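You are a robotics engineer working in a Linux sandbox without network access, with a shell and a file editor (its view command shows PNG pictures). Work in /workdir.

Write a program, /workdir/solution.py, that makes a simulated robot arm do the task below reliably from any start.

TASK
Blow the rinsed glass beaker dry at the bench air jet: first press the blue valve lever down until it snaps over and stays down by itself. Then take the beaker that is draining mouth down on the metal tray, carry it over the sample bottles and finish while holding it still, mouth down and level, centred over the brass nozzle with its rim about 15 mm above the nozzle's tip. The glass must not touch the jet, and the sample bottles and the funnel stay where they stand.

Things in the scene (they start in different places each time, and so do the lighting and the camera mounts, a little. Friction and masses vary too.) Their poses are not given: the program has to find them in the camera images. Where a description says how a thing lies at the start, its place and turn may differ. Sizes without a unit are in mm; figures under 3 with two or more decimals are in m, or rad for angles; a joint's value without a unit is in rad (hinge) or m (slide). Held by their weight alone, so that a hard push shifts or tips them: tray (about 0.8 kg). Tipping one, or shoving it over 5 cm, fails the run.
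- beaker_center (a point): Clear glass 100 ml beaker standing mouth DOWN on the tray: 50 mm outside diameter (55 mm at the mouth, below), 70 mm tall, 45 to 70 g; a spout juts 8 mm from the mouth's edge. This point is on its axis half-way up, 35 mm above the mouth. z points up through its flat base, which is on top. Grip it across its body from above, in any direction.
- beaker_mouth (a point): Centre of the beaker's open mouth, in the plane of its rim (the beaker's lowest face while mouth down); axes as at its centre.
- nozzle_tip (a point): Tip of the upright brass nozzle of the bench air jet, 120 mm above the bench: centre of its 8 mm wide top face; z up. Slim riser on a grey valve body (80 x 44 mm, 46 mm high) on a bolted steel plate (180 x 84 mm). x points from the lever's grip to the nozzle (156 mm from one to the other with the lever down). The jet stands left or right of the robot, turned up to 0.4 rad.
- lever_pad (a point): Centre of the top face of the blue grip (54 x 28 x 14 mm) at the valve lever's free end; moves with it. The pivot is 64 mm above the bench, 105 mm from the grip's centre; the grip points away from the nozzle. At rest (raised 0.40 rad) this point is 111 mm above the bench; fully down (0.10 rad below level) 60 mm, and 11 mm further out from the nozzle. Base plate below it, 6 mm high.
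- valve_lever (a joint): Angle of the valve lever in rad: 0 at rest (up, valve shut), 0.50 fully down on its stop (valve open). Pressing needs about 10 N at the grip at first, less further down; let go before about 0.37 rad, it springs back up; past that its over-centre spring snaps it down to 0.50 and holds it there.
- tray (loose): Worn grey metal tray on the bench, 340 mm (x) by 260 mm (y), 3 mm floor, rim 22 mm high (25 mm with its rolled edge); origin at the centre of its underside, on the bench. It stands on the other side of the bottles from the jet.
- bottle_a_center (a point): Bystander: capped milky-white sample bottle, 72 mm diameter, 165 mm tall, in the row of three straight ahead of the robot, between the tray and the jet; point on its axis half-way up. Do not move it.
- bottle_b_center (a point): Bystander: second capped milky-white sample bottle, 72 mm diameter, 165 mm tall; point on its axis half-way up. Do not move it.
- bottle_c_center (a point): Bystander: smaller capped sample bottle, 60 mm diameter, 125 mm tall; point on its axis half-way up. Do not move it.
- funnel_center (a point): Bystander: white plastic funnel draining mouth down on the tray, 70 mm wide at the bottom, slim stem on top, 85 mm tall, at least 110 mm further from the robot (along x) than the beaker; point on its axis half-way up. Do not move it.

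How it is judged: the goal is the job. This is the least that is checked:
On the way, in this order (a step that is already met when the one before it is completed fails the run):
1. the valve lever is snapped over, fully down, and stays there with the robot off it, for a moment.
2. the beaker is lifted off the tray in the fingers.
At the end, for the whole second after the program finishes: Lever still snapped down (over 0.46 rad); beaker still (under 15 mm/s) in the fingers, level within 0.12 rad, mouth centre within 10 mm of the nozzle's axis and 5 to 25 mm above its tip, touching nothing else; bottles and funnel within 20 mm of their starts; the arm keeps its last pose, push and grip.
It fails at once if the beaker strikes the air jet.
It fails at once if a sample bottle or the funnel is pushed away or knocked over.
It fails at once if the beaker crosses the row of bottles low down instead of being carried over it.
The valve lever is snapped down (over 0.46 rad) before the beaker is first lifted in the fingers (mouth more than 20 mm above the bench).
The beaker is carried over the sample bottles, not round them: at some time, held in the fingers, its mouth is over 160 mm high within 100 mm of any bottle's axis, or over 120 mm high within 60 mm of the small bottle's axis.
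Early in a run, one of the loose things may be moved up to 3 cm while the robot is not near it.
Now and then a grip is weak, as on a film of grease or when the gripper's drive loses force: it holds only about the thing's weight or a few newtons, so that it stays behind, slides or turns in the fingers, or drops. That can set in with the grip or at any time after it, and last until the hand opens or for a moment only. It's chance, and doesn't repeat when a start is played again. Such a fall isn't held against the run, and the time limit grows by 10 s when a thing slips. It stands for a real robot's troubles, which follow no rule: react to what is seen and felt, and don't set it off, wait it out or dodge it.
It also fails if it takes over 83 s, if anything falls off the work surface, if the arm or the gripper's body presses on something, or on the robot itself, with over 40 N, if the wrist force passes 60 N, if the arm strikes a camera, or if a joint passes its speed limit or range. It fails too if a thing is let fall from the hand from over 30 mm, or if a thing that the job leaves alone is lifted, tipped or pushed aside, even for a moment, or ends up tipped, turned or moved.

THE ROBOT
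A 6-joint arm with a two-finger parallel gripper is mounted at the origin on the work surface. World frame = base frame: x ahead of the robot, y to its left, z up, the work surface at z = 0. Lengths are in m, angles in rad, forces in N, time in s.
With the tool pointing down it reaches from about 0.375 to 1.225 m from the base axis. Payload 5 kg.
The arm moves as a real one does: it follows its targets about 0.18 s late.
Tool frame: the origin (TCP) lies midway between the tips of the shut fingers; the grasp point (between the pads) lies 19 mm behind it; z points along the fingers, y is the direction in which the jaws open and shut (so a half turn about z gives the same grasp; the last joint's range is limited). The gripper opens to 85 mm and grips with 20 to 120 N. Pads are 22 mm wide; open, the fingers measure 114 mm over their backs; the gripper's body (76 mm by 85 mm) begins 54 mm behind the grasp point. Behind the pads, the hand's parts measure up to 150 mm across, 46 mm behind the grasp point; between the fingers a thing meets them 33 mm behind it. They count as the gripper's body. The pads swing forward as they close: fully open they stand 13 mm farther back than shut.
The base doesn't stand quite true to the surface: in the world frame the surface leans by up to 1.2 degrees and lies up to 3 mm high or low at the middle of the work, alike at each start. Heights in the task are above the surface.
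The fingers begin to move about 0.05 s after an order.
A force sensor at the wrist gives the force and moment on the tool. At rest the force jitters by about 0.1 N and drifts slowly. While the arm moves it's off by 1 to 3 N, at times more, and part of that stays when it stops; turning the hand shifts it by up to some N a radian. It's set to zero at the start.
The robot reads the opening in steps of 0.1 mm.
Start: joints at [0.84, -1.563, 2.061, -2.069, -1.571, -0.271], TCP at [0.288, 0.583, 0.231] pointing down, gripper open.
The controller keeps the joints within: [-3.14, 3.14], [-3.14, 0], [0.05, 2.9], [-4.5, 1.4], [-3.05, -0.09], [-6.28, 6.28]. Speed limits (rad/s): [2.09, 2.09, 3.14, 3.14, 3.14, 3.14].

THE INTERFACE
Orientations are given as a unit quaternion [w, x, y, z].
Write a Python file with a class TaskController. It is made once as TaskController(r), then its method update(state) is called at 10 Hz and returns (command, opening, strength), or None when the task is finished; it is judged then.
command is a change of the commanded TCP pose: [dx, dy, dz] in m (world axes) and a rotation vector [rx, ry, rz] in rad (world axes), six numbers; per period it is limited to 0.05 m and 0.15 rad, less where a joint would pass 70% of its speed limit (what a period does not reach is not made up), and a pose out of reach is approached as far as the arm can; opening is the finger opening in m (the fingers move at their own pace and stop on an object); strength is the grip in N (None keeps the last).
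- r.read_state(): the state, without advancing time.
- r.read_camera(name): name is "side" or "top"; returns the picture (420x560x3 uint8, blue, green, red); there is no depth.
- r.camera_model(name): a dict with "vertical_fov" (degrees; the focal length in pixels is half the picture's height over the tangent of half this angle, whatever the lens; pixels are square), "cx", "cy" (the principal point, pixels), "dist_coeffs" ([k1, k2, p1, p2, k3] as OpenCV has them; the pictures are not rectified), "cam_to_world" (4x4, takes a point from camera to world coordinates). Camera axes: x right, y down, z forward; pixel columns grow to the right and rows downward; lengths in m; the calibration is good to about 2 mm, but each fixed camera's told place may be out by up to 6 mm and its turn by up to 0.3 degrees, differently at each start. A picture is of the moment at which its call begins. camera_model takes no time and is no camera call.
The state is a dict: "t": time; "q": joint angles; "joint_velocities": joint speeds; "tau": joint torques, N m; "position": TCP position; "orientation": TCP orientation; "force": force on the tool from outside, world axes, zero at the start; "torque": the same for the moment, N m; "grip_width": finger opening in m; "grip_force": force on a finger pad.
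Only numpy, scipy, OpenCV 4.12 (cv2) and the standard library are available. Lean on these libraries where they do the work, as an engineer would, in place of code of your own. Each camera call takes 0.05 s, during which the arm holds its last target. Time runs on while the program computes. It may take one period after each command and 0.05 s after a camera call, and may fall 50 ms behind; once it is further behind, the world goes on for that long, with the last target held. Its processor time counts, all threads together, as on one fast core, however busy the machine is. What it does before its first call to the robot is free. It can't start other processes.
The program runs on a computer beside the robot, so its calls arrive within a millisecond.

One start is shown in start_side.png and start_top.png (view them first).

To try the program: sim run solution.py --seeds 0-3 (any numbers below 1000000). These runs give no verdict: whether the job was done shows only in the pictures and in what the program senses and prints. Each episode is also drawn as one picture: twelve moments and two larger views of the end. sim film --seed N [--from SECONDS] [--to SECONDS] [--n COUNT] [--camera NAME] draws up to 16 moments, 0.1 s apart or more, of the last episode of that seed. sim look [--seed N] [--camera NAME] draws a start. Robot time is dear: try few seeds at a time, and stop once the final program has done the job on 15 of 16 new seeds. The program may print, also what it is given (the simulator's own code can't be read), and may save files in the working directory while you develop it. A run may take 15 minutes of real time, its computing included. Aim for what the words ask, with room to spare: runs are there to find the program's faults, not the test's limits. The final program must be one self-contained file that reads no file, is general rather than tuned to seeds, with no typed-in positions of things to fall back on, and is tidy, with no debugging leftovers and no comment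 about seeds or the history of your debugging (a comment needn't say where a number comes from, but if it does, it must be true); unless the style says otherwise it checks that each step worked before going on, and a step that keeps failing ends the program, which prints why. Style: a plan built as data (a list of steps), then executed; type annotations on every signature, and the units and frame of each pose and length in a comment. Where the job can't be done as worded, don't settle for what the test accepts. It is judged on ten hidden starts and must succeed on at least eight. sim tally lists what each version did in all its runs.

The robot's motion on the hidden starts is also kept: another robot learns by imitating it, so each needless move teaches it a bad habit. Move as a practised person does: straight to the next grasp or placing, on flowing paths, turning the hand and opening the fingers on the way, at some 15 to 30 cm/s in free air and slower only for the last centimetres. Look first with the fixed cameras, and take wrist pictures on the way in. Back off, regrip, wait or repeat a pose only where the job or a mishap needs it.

View /workdir/start_side.png

View /workdir/start_top.png

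```bash
cd /workdir; ls -la; sim --help; sim run --help; sim look --help; sim film --help; python3 -V; nproc
```

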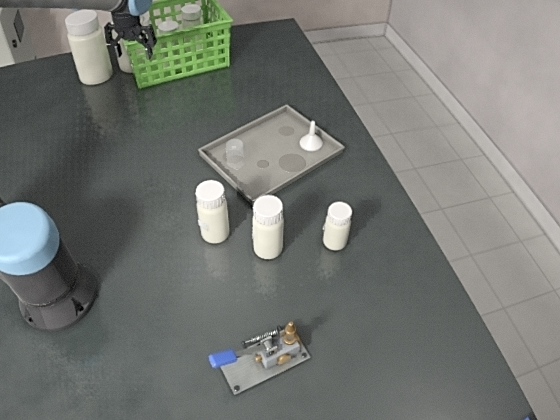

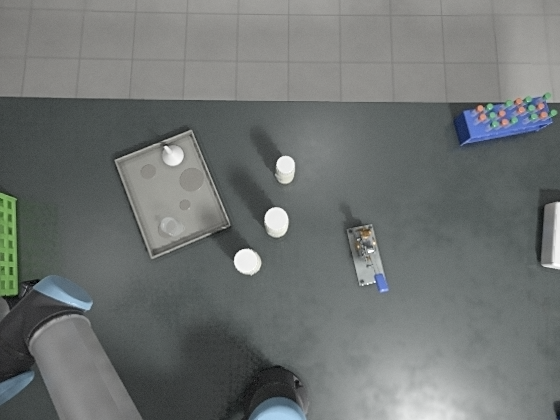

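```text
total 624
drwxr-xr-x  3 agent agent   4096 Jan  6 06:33 .
drwxr-xr-x 23 root  root    4096 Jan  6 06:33 ..
drwxr-xr-x  2 agent agent   4096 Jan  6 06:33 pics
-rw-r--r--  1 agent agent 324224 Jan  1  1970 start_side.png
-rw-r--r--  1 agent agent 295611 Jan  1  1970 start_top.png
usage: sim [-h] {run,look,film,tally} ...

positional arguments:
  {run,look,film,tally}

options:
  -h, --help            show this help message and exit
usage: sim run [-h] [--seeds SEEDS] [--film] program

positional arguments:
  program

options:
  -h, --help     show this help message and exit
  --seeds SEEDS
  --film
usage: sim look [-h] [--seed SEED] [--camera CAMERA]

options:
  -h, --help       show this help message and exit
  --seed SEED
  --camera CAMERA
usage: sim film [-h] [--seed SEED] [--from START] [--to STOP] [--n N]
                [--camera CAMERA]

options:
  -h, --help       show this help message and exit
  --seed SEED
  --from START
  --to STOP
  --n N
  --camera CAMERA
Python 3.13.15
4
```

```bash
cd /workdir; for s in 0 1 2; do sim look --seed $s; done; sim look --seed 3 --camera top; ls pics; sim tally
```

```text
picture: /workdir/pics/look_1.png
picture: /workdir/pics/look_2.png
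picture: /workdir/pics/look_3.png
picture: /workdir/pics/look_4.png
look_1.png
look_2.png
look_3.png
look_4.png
no runs yet
```

View /workdir/pics/look_1.png

View /workdir/pics/look_2.png

View /workdir/pics/look_4.png

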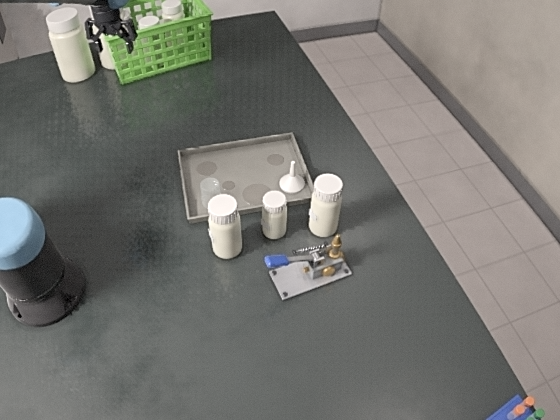

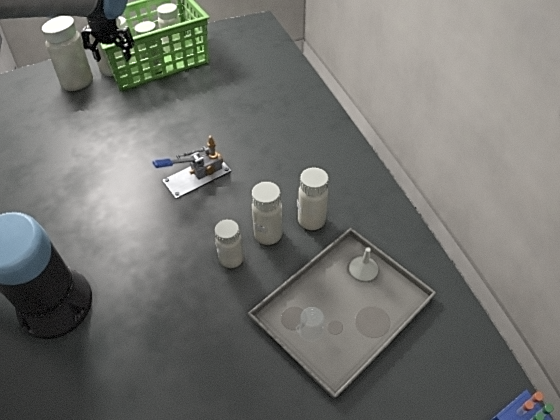

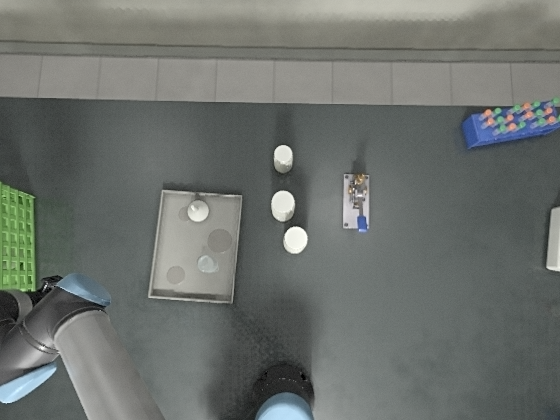

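```bash
cd /workdir; mkdir -p data; cat > probe.py <<'E'
import numpy as np, pickle, glob
class TaskController:
    def __init__(s,r): s.r=r
    def update(s,st):
        r=s.r
        d={'state':st,'model':{c:r.camera_model(c) for c in('top','side')},'img':{c:[r.read_camera(c) for _ in range(3)] for c in('top','side')}}
        n=len(glob.glob('/workdir/data/s*.pkl'))
        import hashlib
        h=hashlib.md5(d['model']['top']['cam_to_world'].__repr__().encode()).hexdigest()[:6]
        pickle.dump(d,open(f'/workdir/data/s_{h}.pkl','wb'))
        print(h,st,d['model'])
        return None
E
time sim run probe.py --seeds 0-1; ls data
```

```text
seed 0: ran (1.6 s)
  peaks (forces smoothed over 0.04 s; joint_speed as a share of its limit): {'wrist_N': 0.03, 'joint_speed': 0.0}
  printed:
    0b6c02 {'t': 0.0, 'q': array([ 0.83997423, -1.56331422,  2.06124928, -2.06879028, -1.57079939,
           -0.27106717]), 'joint_velocities': array([ 5.45466408e-04, -7.63318027e-05, -5.04656927e-04, -8.82550335e-04,
            5.26167542e-04, -2.23237742e-04]), 'tau': array([-5.85060230e-01, -4.08224481e+01, -4.18364919e+01, -4.17552846e+00,
            2.59658835e-03,  8.44698259e-03]), 'position': array([0.28845799, 0.58247623, 0.23132325]), 'orientation': array([-6.79422416e-06,  8.49625945e-01,  5.27385773e-01,  2.86962712e-05]), 'force': array([0., 0., 0.]), 'torque': array([-7.20445265e-05, -1.01368950e-03,  6.13191323e-04]), 'grip_force': 0.0, 'grip_width': 0.08534599999999999} {'top': {'vertical_fov': 57.77113821615138, 'cx': 279.5928447456608, 'cy': 211.7914337880572, 'dist_coeffs': array([0.02662695, 0.        , 0.        , 0.        , 0.        ]), 'cam_to_world': array([[-0.00719456, -0.98514997,  0.17154524,  0.381443  ],
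           [-0.99985986,  0.00449381, -0.01612678,  0.01216834],
           [ 0.01511641, -0.17163722, -0.98504424,  1.21972673],
           [ 0.        ,  0.        ,  0.        ,  1.        ]])}, 'side': {'vertical_fov': 47.3432356049833, 'cx': 276.4652877638883, 'cy': 210.37032975386165, 'dist_coeffs': array([-0.17249095,  0.        ,  0.        ,  0.        ,  0.        ]), 'cam_to_world': array([[ 0.94887272, -0.2456716 ,  0.19820705,  0.35266887],
           [-0.31564778, -0.73318254,  0.60233699, -0.68980197],
           [-0.00265514, -0.63410475, -0.7732426 ,  0.97300055],
           [ 0.        ,  0.        ,  0.        ,  1.        ]])}}
seed 1: ran (1.6 s)
  peaks (forces smoothed over 0.04 s; joint_speed as a share of its limit): {'wrist_N': 0.03, 'joint_speed': 0.0}
  printed:
    c0f1f6 {'t': 0.0, 'q': array([ 0.84000552, -1.56328555,  2.06120564, -2.06882143, -1.57079055,
           -0.27098441]), 'joint_velocities': array([-4.21306718e-05,  3.37883158e-04, -3.79332599e-04, -5.64271415e-04,
            2.16126680e-03,  5.18174833e-04]), 'tau': array([-5.80485020e-01, -4.08501144e+01, -4.18260496e+01, -4.17239522e+00,
            2.59108370e-02,  1.96549942e-02]), 'position': array([0.28846124, 0.58251305, 0.23133616]), 'orientation': array([-1.75078391e-05,  8.49639516e-01,  5.27363907e-01,  4.95806664e-05]), 'force': array([0., 0., 0.]), 'torque': array([0.01174924, 0.00783237, 0.00442724]), 'grip_force': 0.0, 'grip_width': 0.08534599999999999} {'top': {'vertical_fov': 57.77113821615138, 'cx': 279.5928447456608, 'cy': 211.7914337880572, 'dist_coeffs': array([0.02662695, 0.        , 0.        , 0.        , 0.        ]), 'cam_to_world': array([[-0.01979414, -0.98351308,  0.1797504 ,  0.36418958],
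           [-0.99976422,  0.01786562, -0.01234156,  0.02302163],
           [ 0.00892674, -0.17995231, -0.98363483,  1.24085168],
           [ 0.        ,  0.        ,  0.        ,  1.        ]])}, 'side': {'vertical_fov': 47.3432356049833, 'cx': 276.4652877638883, 'cy': 210.37032975386165, 'dist_coeffs': array([-0.17249095,  0.        ,  0.        ,  0.        ,  0.        ]), 'cam_to_world': array([[ 0.93972458, -0.28083507,  0.19506249,  0.35240711],
           [-0.34102448, -0.72822058,  0.59447211, -0.6752824 ],
           [-0.0249001 , -0.62516114, -0.78009841,  0.98723107],
           [ 0.        ,  0.        ,  0.        ,  1.        ]])}}
2 run
s_0b6c02.pkl
s_c0f1f6.pkl

real	0m6.431s
user	0m0.041s
sys	0m0.007s
```

```bash
cd /workdir; sed -i 's/print(h,st,d\[.model.\])/print(h)/' probe.py; sim run probe.py --seeds 2-23 | grep -A3 ^seed | grep -v -e peaks -e printed -e '^--'| paste - - > seedmap.txt; cat seedmap.txt; python3 -c "import matplotlib; print(matplotlib.__version__)"; pip list 2>/dev/null
```

```text
seed 2: ran (1.6 s)	    67b4c4
seed 3: ran (1.6 s)	    3c2e39
seed 4: ran (1.6 s)	    008e40
seed 5: ran (1.6 s)	    2fa30d
seed 6: ran (1.6 s)	    b87148
seed 7: ran (1.6 s)	    a078d3
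seed 8: ran (1.6 s)	    5bfc08
seed 9: ran (1.6 s)	    c76dfb
seed 10: ran (1.6 s)	    afa251
seed 11: ran (1.6 s)	    9f5a04
seed 12: ran (1.6 s)	    039dca
seed 13: ran (1.6 s)	    5d03ac
seed 14: ran (1.6 s)	    f08c98
seed 15: ran (1.6 s)	    1d57ea
seed 16: ran (1.6 s)	    1f33bc
seed 17: ran (1.6 s)	    666346
seed 18: ran (1.6 s)	    cc5679
seed 19: ran (1.6 s)	    40450f
seed 20: ran (1.6 s)	    3e4b27
seed 21: ran (1.6 s)	    184183
seed 22: ran (1.6 s)	    1c0976
seed 23: ran (1.6 s)	    cb8dec
Traceback (most recent call last):
  File "<string>", line 1, in <module>
    import matplotlib; print(matplotlib.__version__)
    ^^^^^^^^^^^^^^^^^
ModuleNotFoundError: No module named 'matplotlib'
```

```bash
cd /workdir; mv data/s_0b6c02.pkl data/0.pkl; mv data/s_c0f1f6.pkl data/1.pkl; while read a n b c d h; do mv data/s_$h.pkl data/${n%:}.pkl; done < seedmap.txt; ls data
cat > util.py <<'E'
import numpy as np, cv2, pickle
def load(i): return pickle.load(open(f'/workdir/data/{i}.pkl','rb'))
def K(m):
    f=210/np.tan(np.radians(m['vertical_fov'])/2); return np.array([[f,0,m['cx']],[0,f,m['cy']],[0,0,1]])
def proj(m,P):
    T=np.linalg.inv(m['cam_to_world']); P=np.asarray(P,float); c=P@T[:3,:3].T+T[:3,3]
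    x=c[...,:2]/c[...,2:]; x=x*(1+m['dist_coeffs'][0]*(x**2).sum(-1,keepdims=True)); k=K(m)
    return x*k[0,0]+k[:2,2]
def back(m,uv,z):
    x=cv2.undistortPoints(np.array([[uv]],float),K(m),m['dist_coeffs'])[0,0]; T=m['cam_to_world']; d=T[:3,:3]@[*x,1]
    return T[:3,3]+d*(z-T[2,3])/d[2]
def mosaic(ims,n):
    ims=list(ims)
    while len(ims)%n: ims.append(np.zeros_like(ims[0]))
    return np.vstack([np.hstack(ims[i:i+n]) for i in range(0,len(ims),n)])
E
python3 -c "
from util import *
D=[load(i) for i in range(24)]
cv2.imwrite('pics/m_top.png',mosaic([d['img']['top'][0][90:350,110:450] for d in D],5))
cv2.imwrite('pics/m_side.png',mosaic([d['img']['side'][0][70:420,120:460] for d in D],5))
a=np.array(D[0]['img']['top'],float); print(a.std(0,ddof=1).mean())
"
```

View /workdir/pics/m_top.png

View /workdir/pics/m_side.png

```text
0.pkl
1.pkl
10.pkl
11.pkl
12.pkl
13.pkl
14.pkl
15.pkl
16.pkl
17.pkl
18.pkl
19.pkl
2.pkl
20.pkl
21.pkl
22.pkl
23.pkl
3.pkl
4.pkl
5.pkl
6.pkl
7.pkl
8.pkl
9.pkl
1.7605887660345592
```

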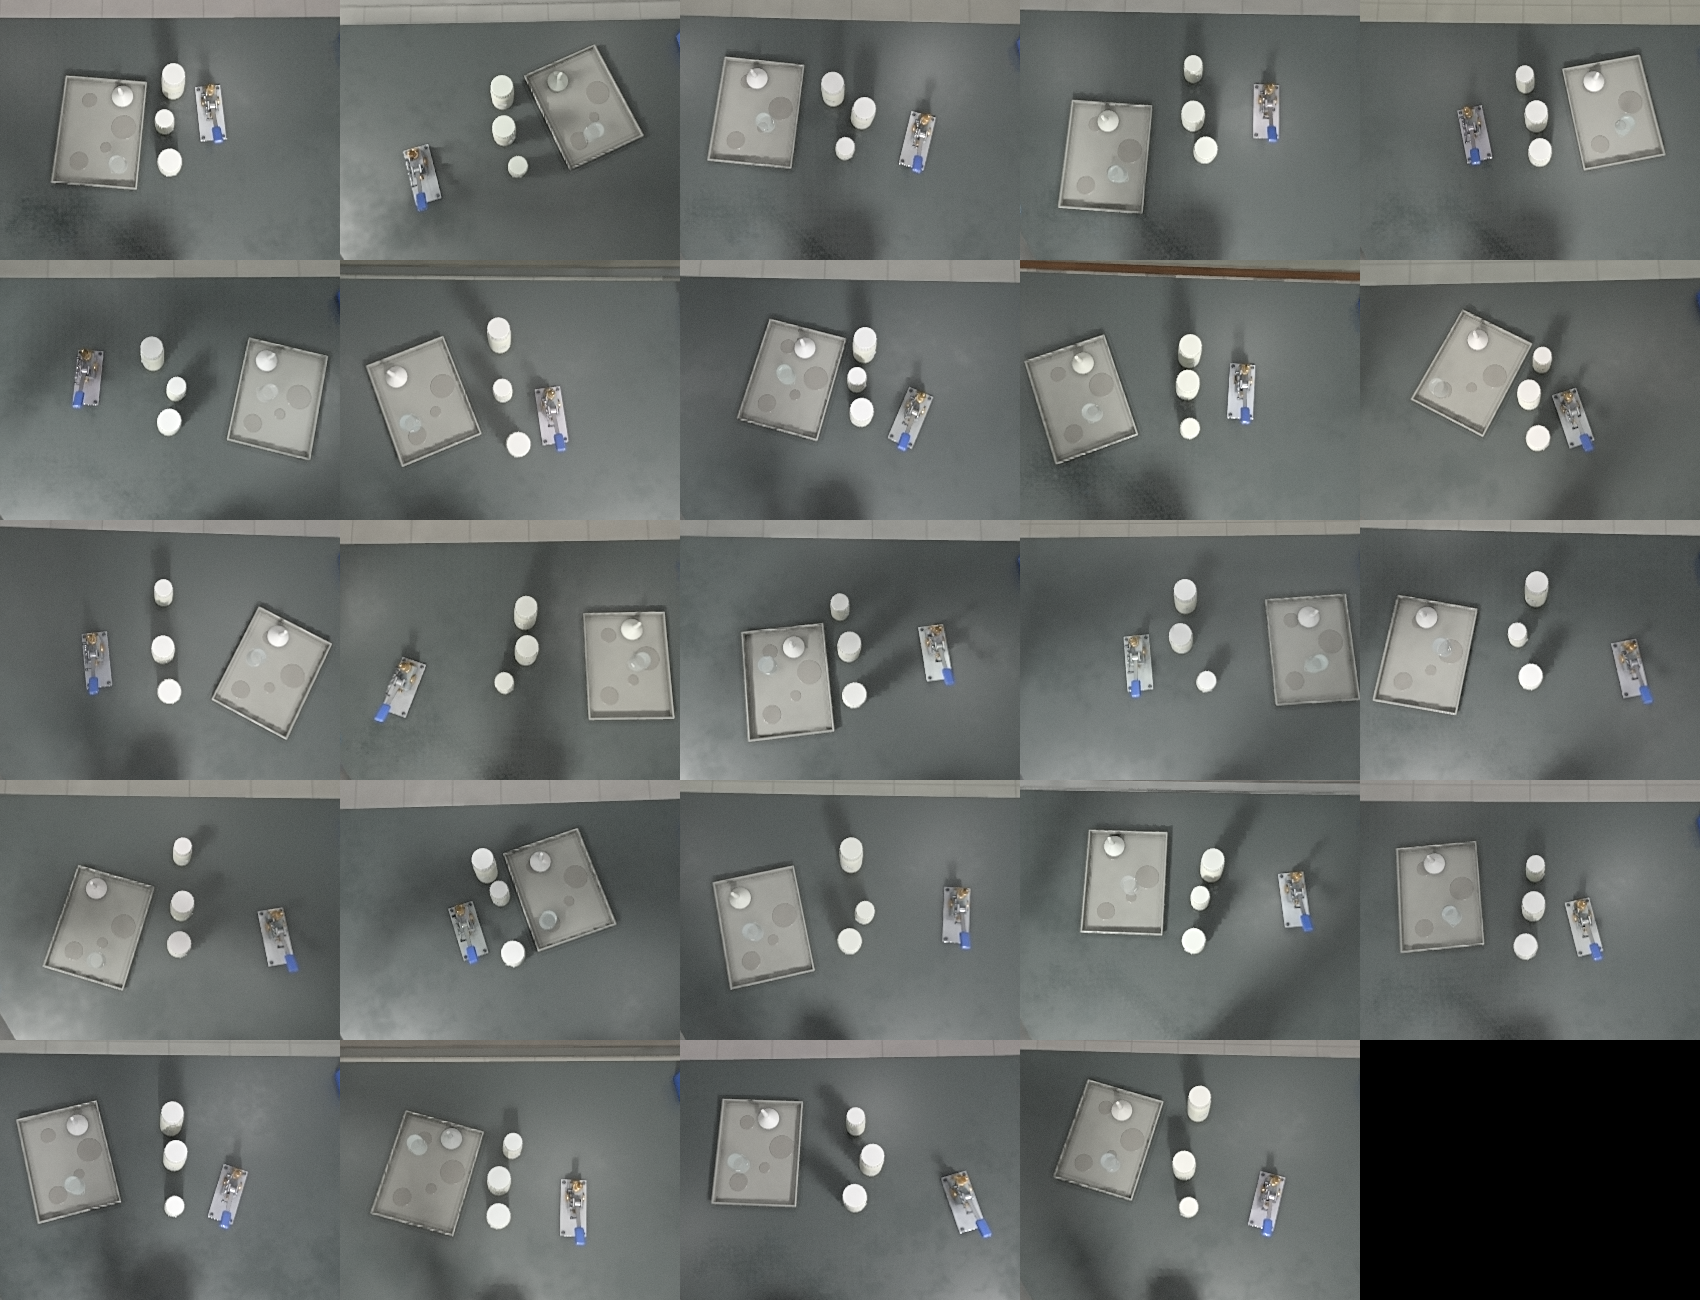

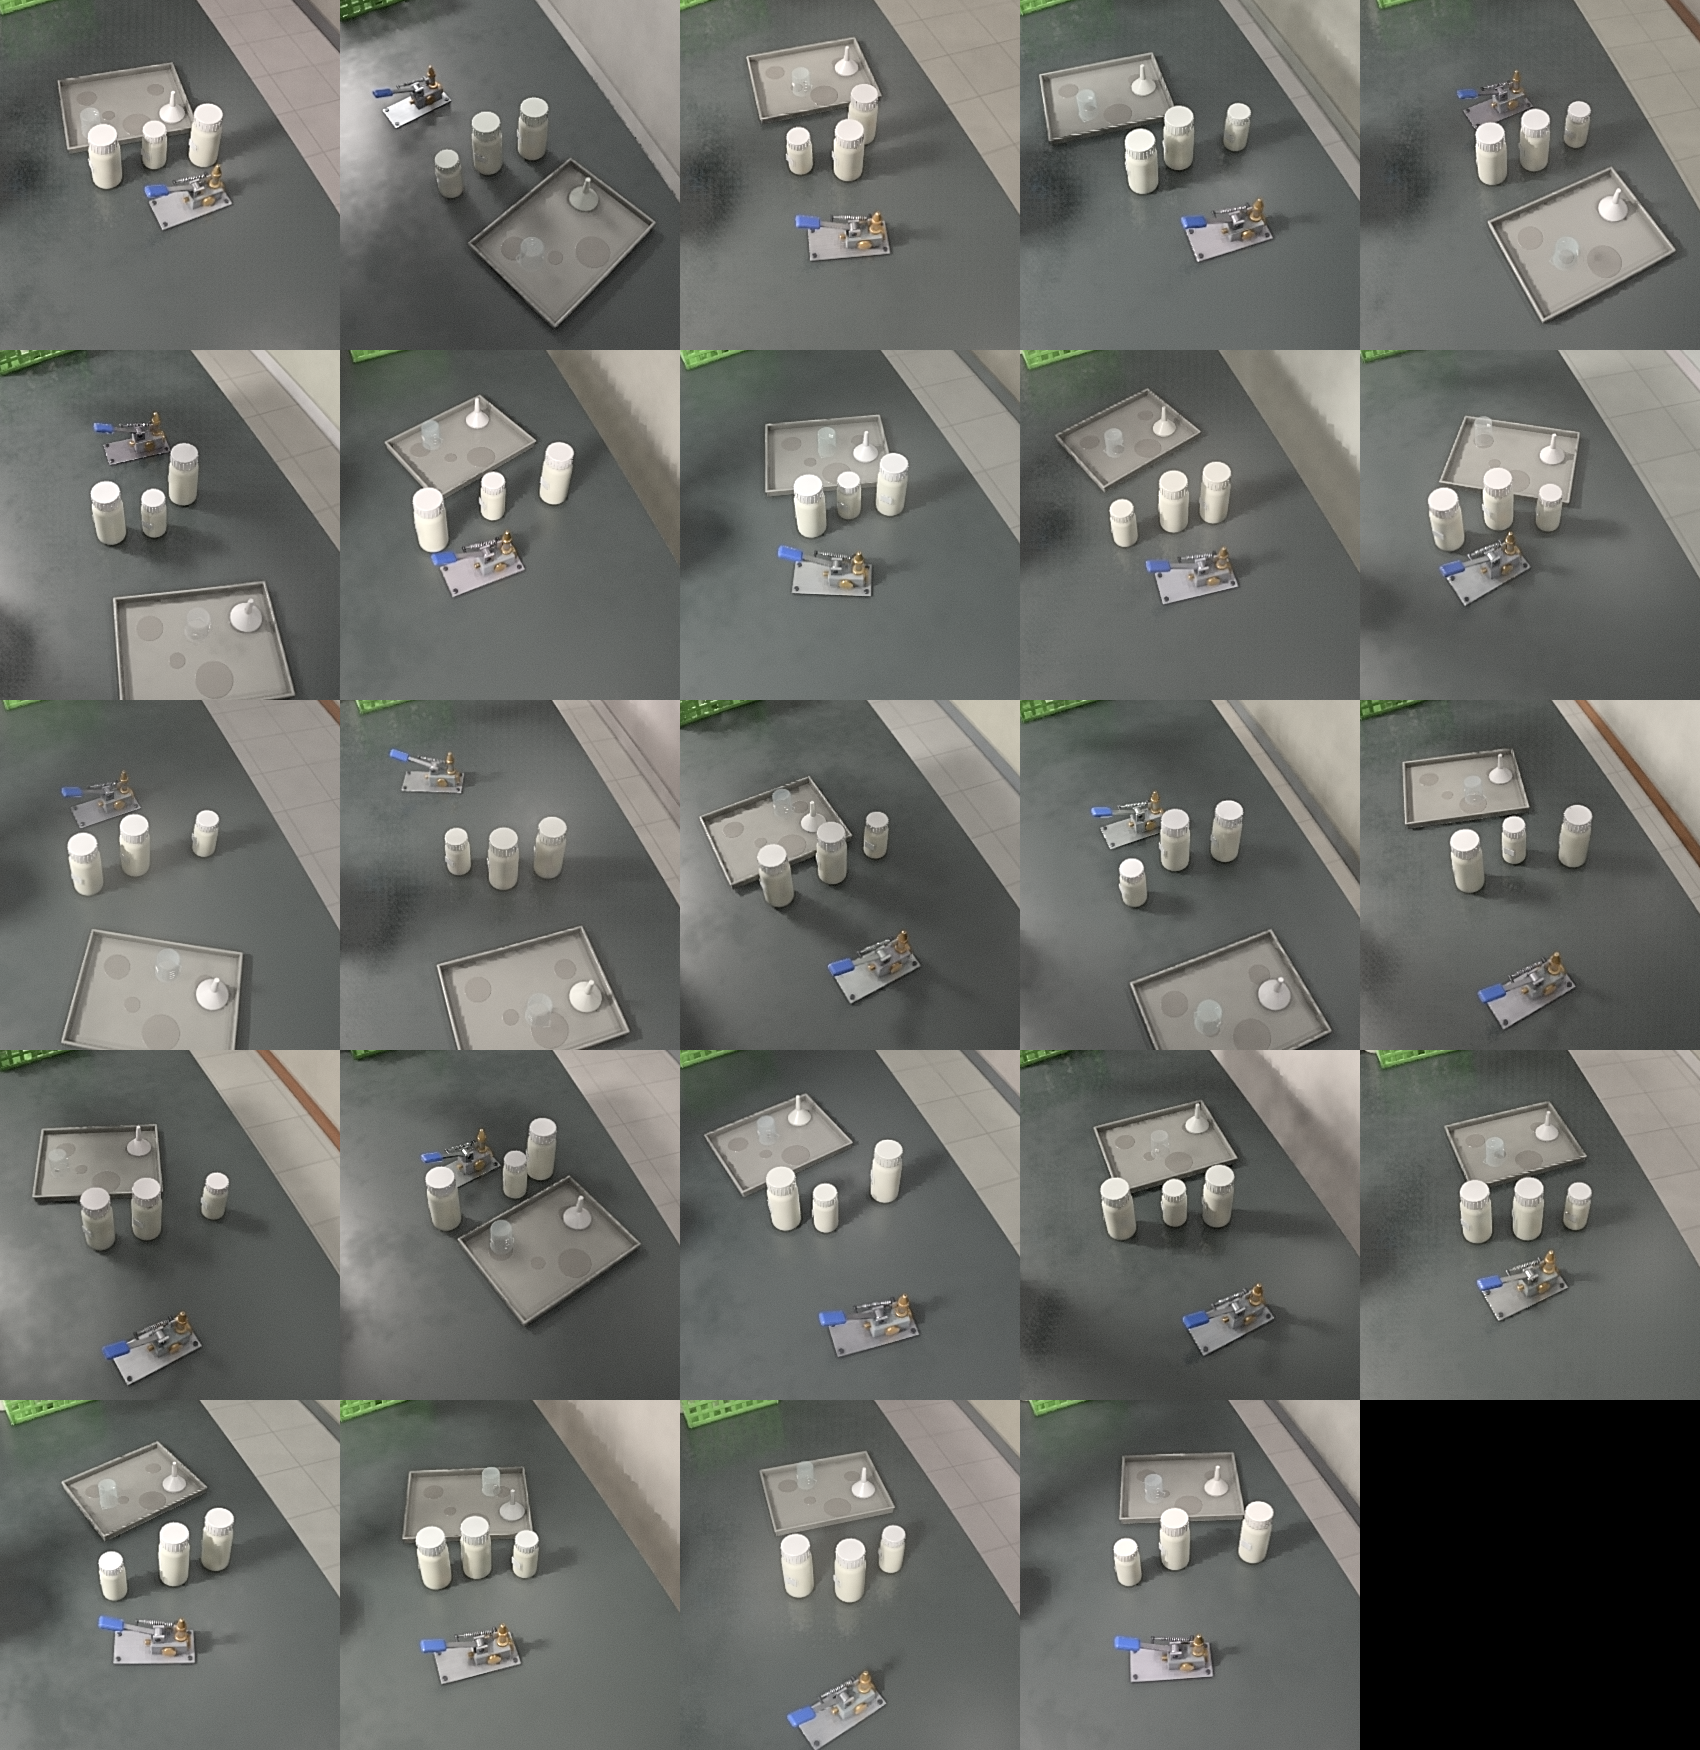

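```bash
cd /workdir; python3 -c "
from util import *
ims=[];ims2=[]
for i in [0,1,4,9,11,13,16,22]:
  d=load(i)
  t=np.mean(d['img']['top'],0)
  b=(t[...,0]-t[...,2]>60); b[:,:130]=0;b[:,450:]=0;b[340:]=0
  v,u=np.nonzero(b); P=back(d['model']['top'],(u.mean(),v.mean()),.111); print(i,P)
  for c in('top','side'):
    p=proj(d['model'][c],P+[.075,0,-.04]).astype(int)
    im=np.mean(d['img'][c],0).astype(np.uint8); r=40 if c=='top' else 60
    ims.append(cv2.resize(cv2.getRectSubPix(im,(2*r,2*r),tuple(map(float,p))),(480,480),interpolation=cv2.INTER_CUBIC))
cv2.imwrite('pics/a.png',mosaic(ims,4))
"
```

View /workdir/pics/a.png

```text
0 [ 0.53687282 -0.14489939  0.111     ]
1 [0.40711168 0.16239171 0.111     ]
4 [0.46824923 0.17507758 0.111     ]
9 [ 0.40937838 -0.1704107   0.111     ]
11 [0.35970453 0.39086978 0.111     ]
13 [0.43169835 0.16985252 0.111     ]
16 [0.42530298 0.12605918 0.111     ]
22 [ 0.37172699 -0.36602889  0.111     ]
```

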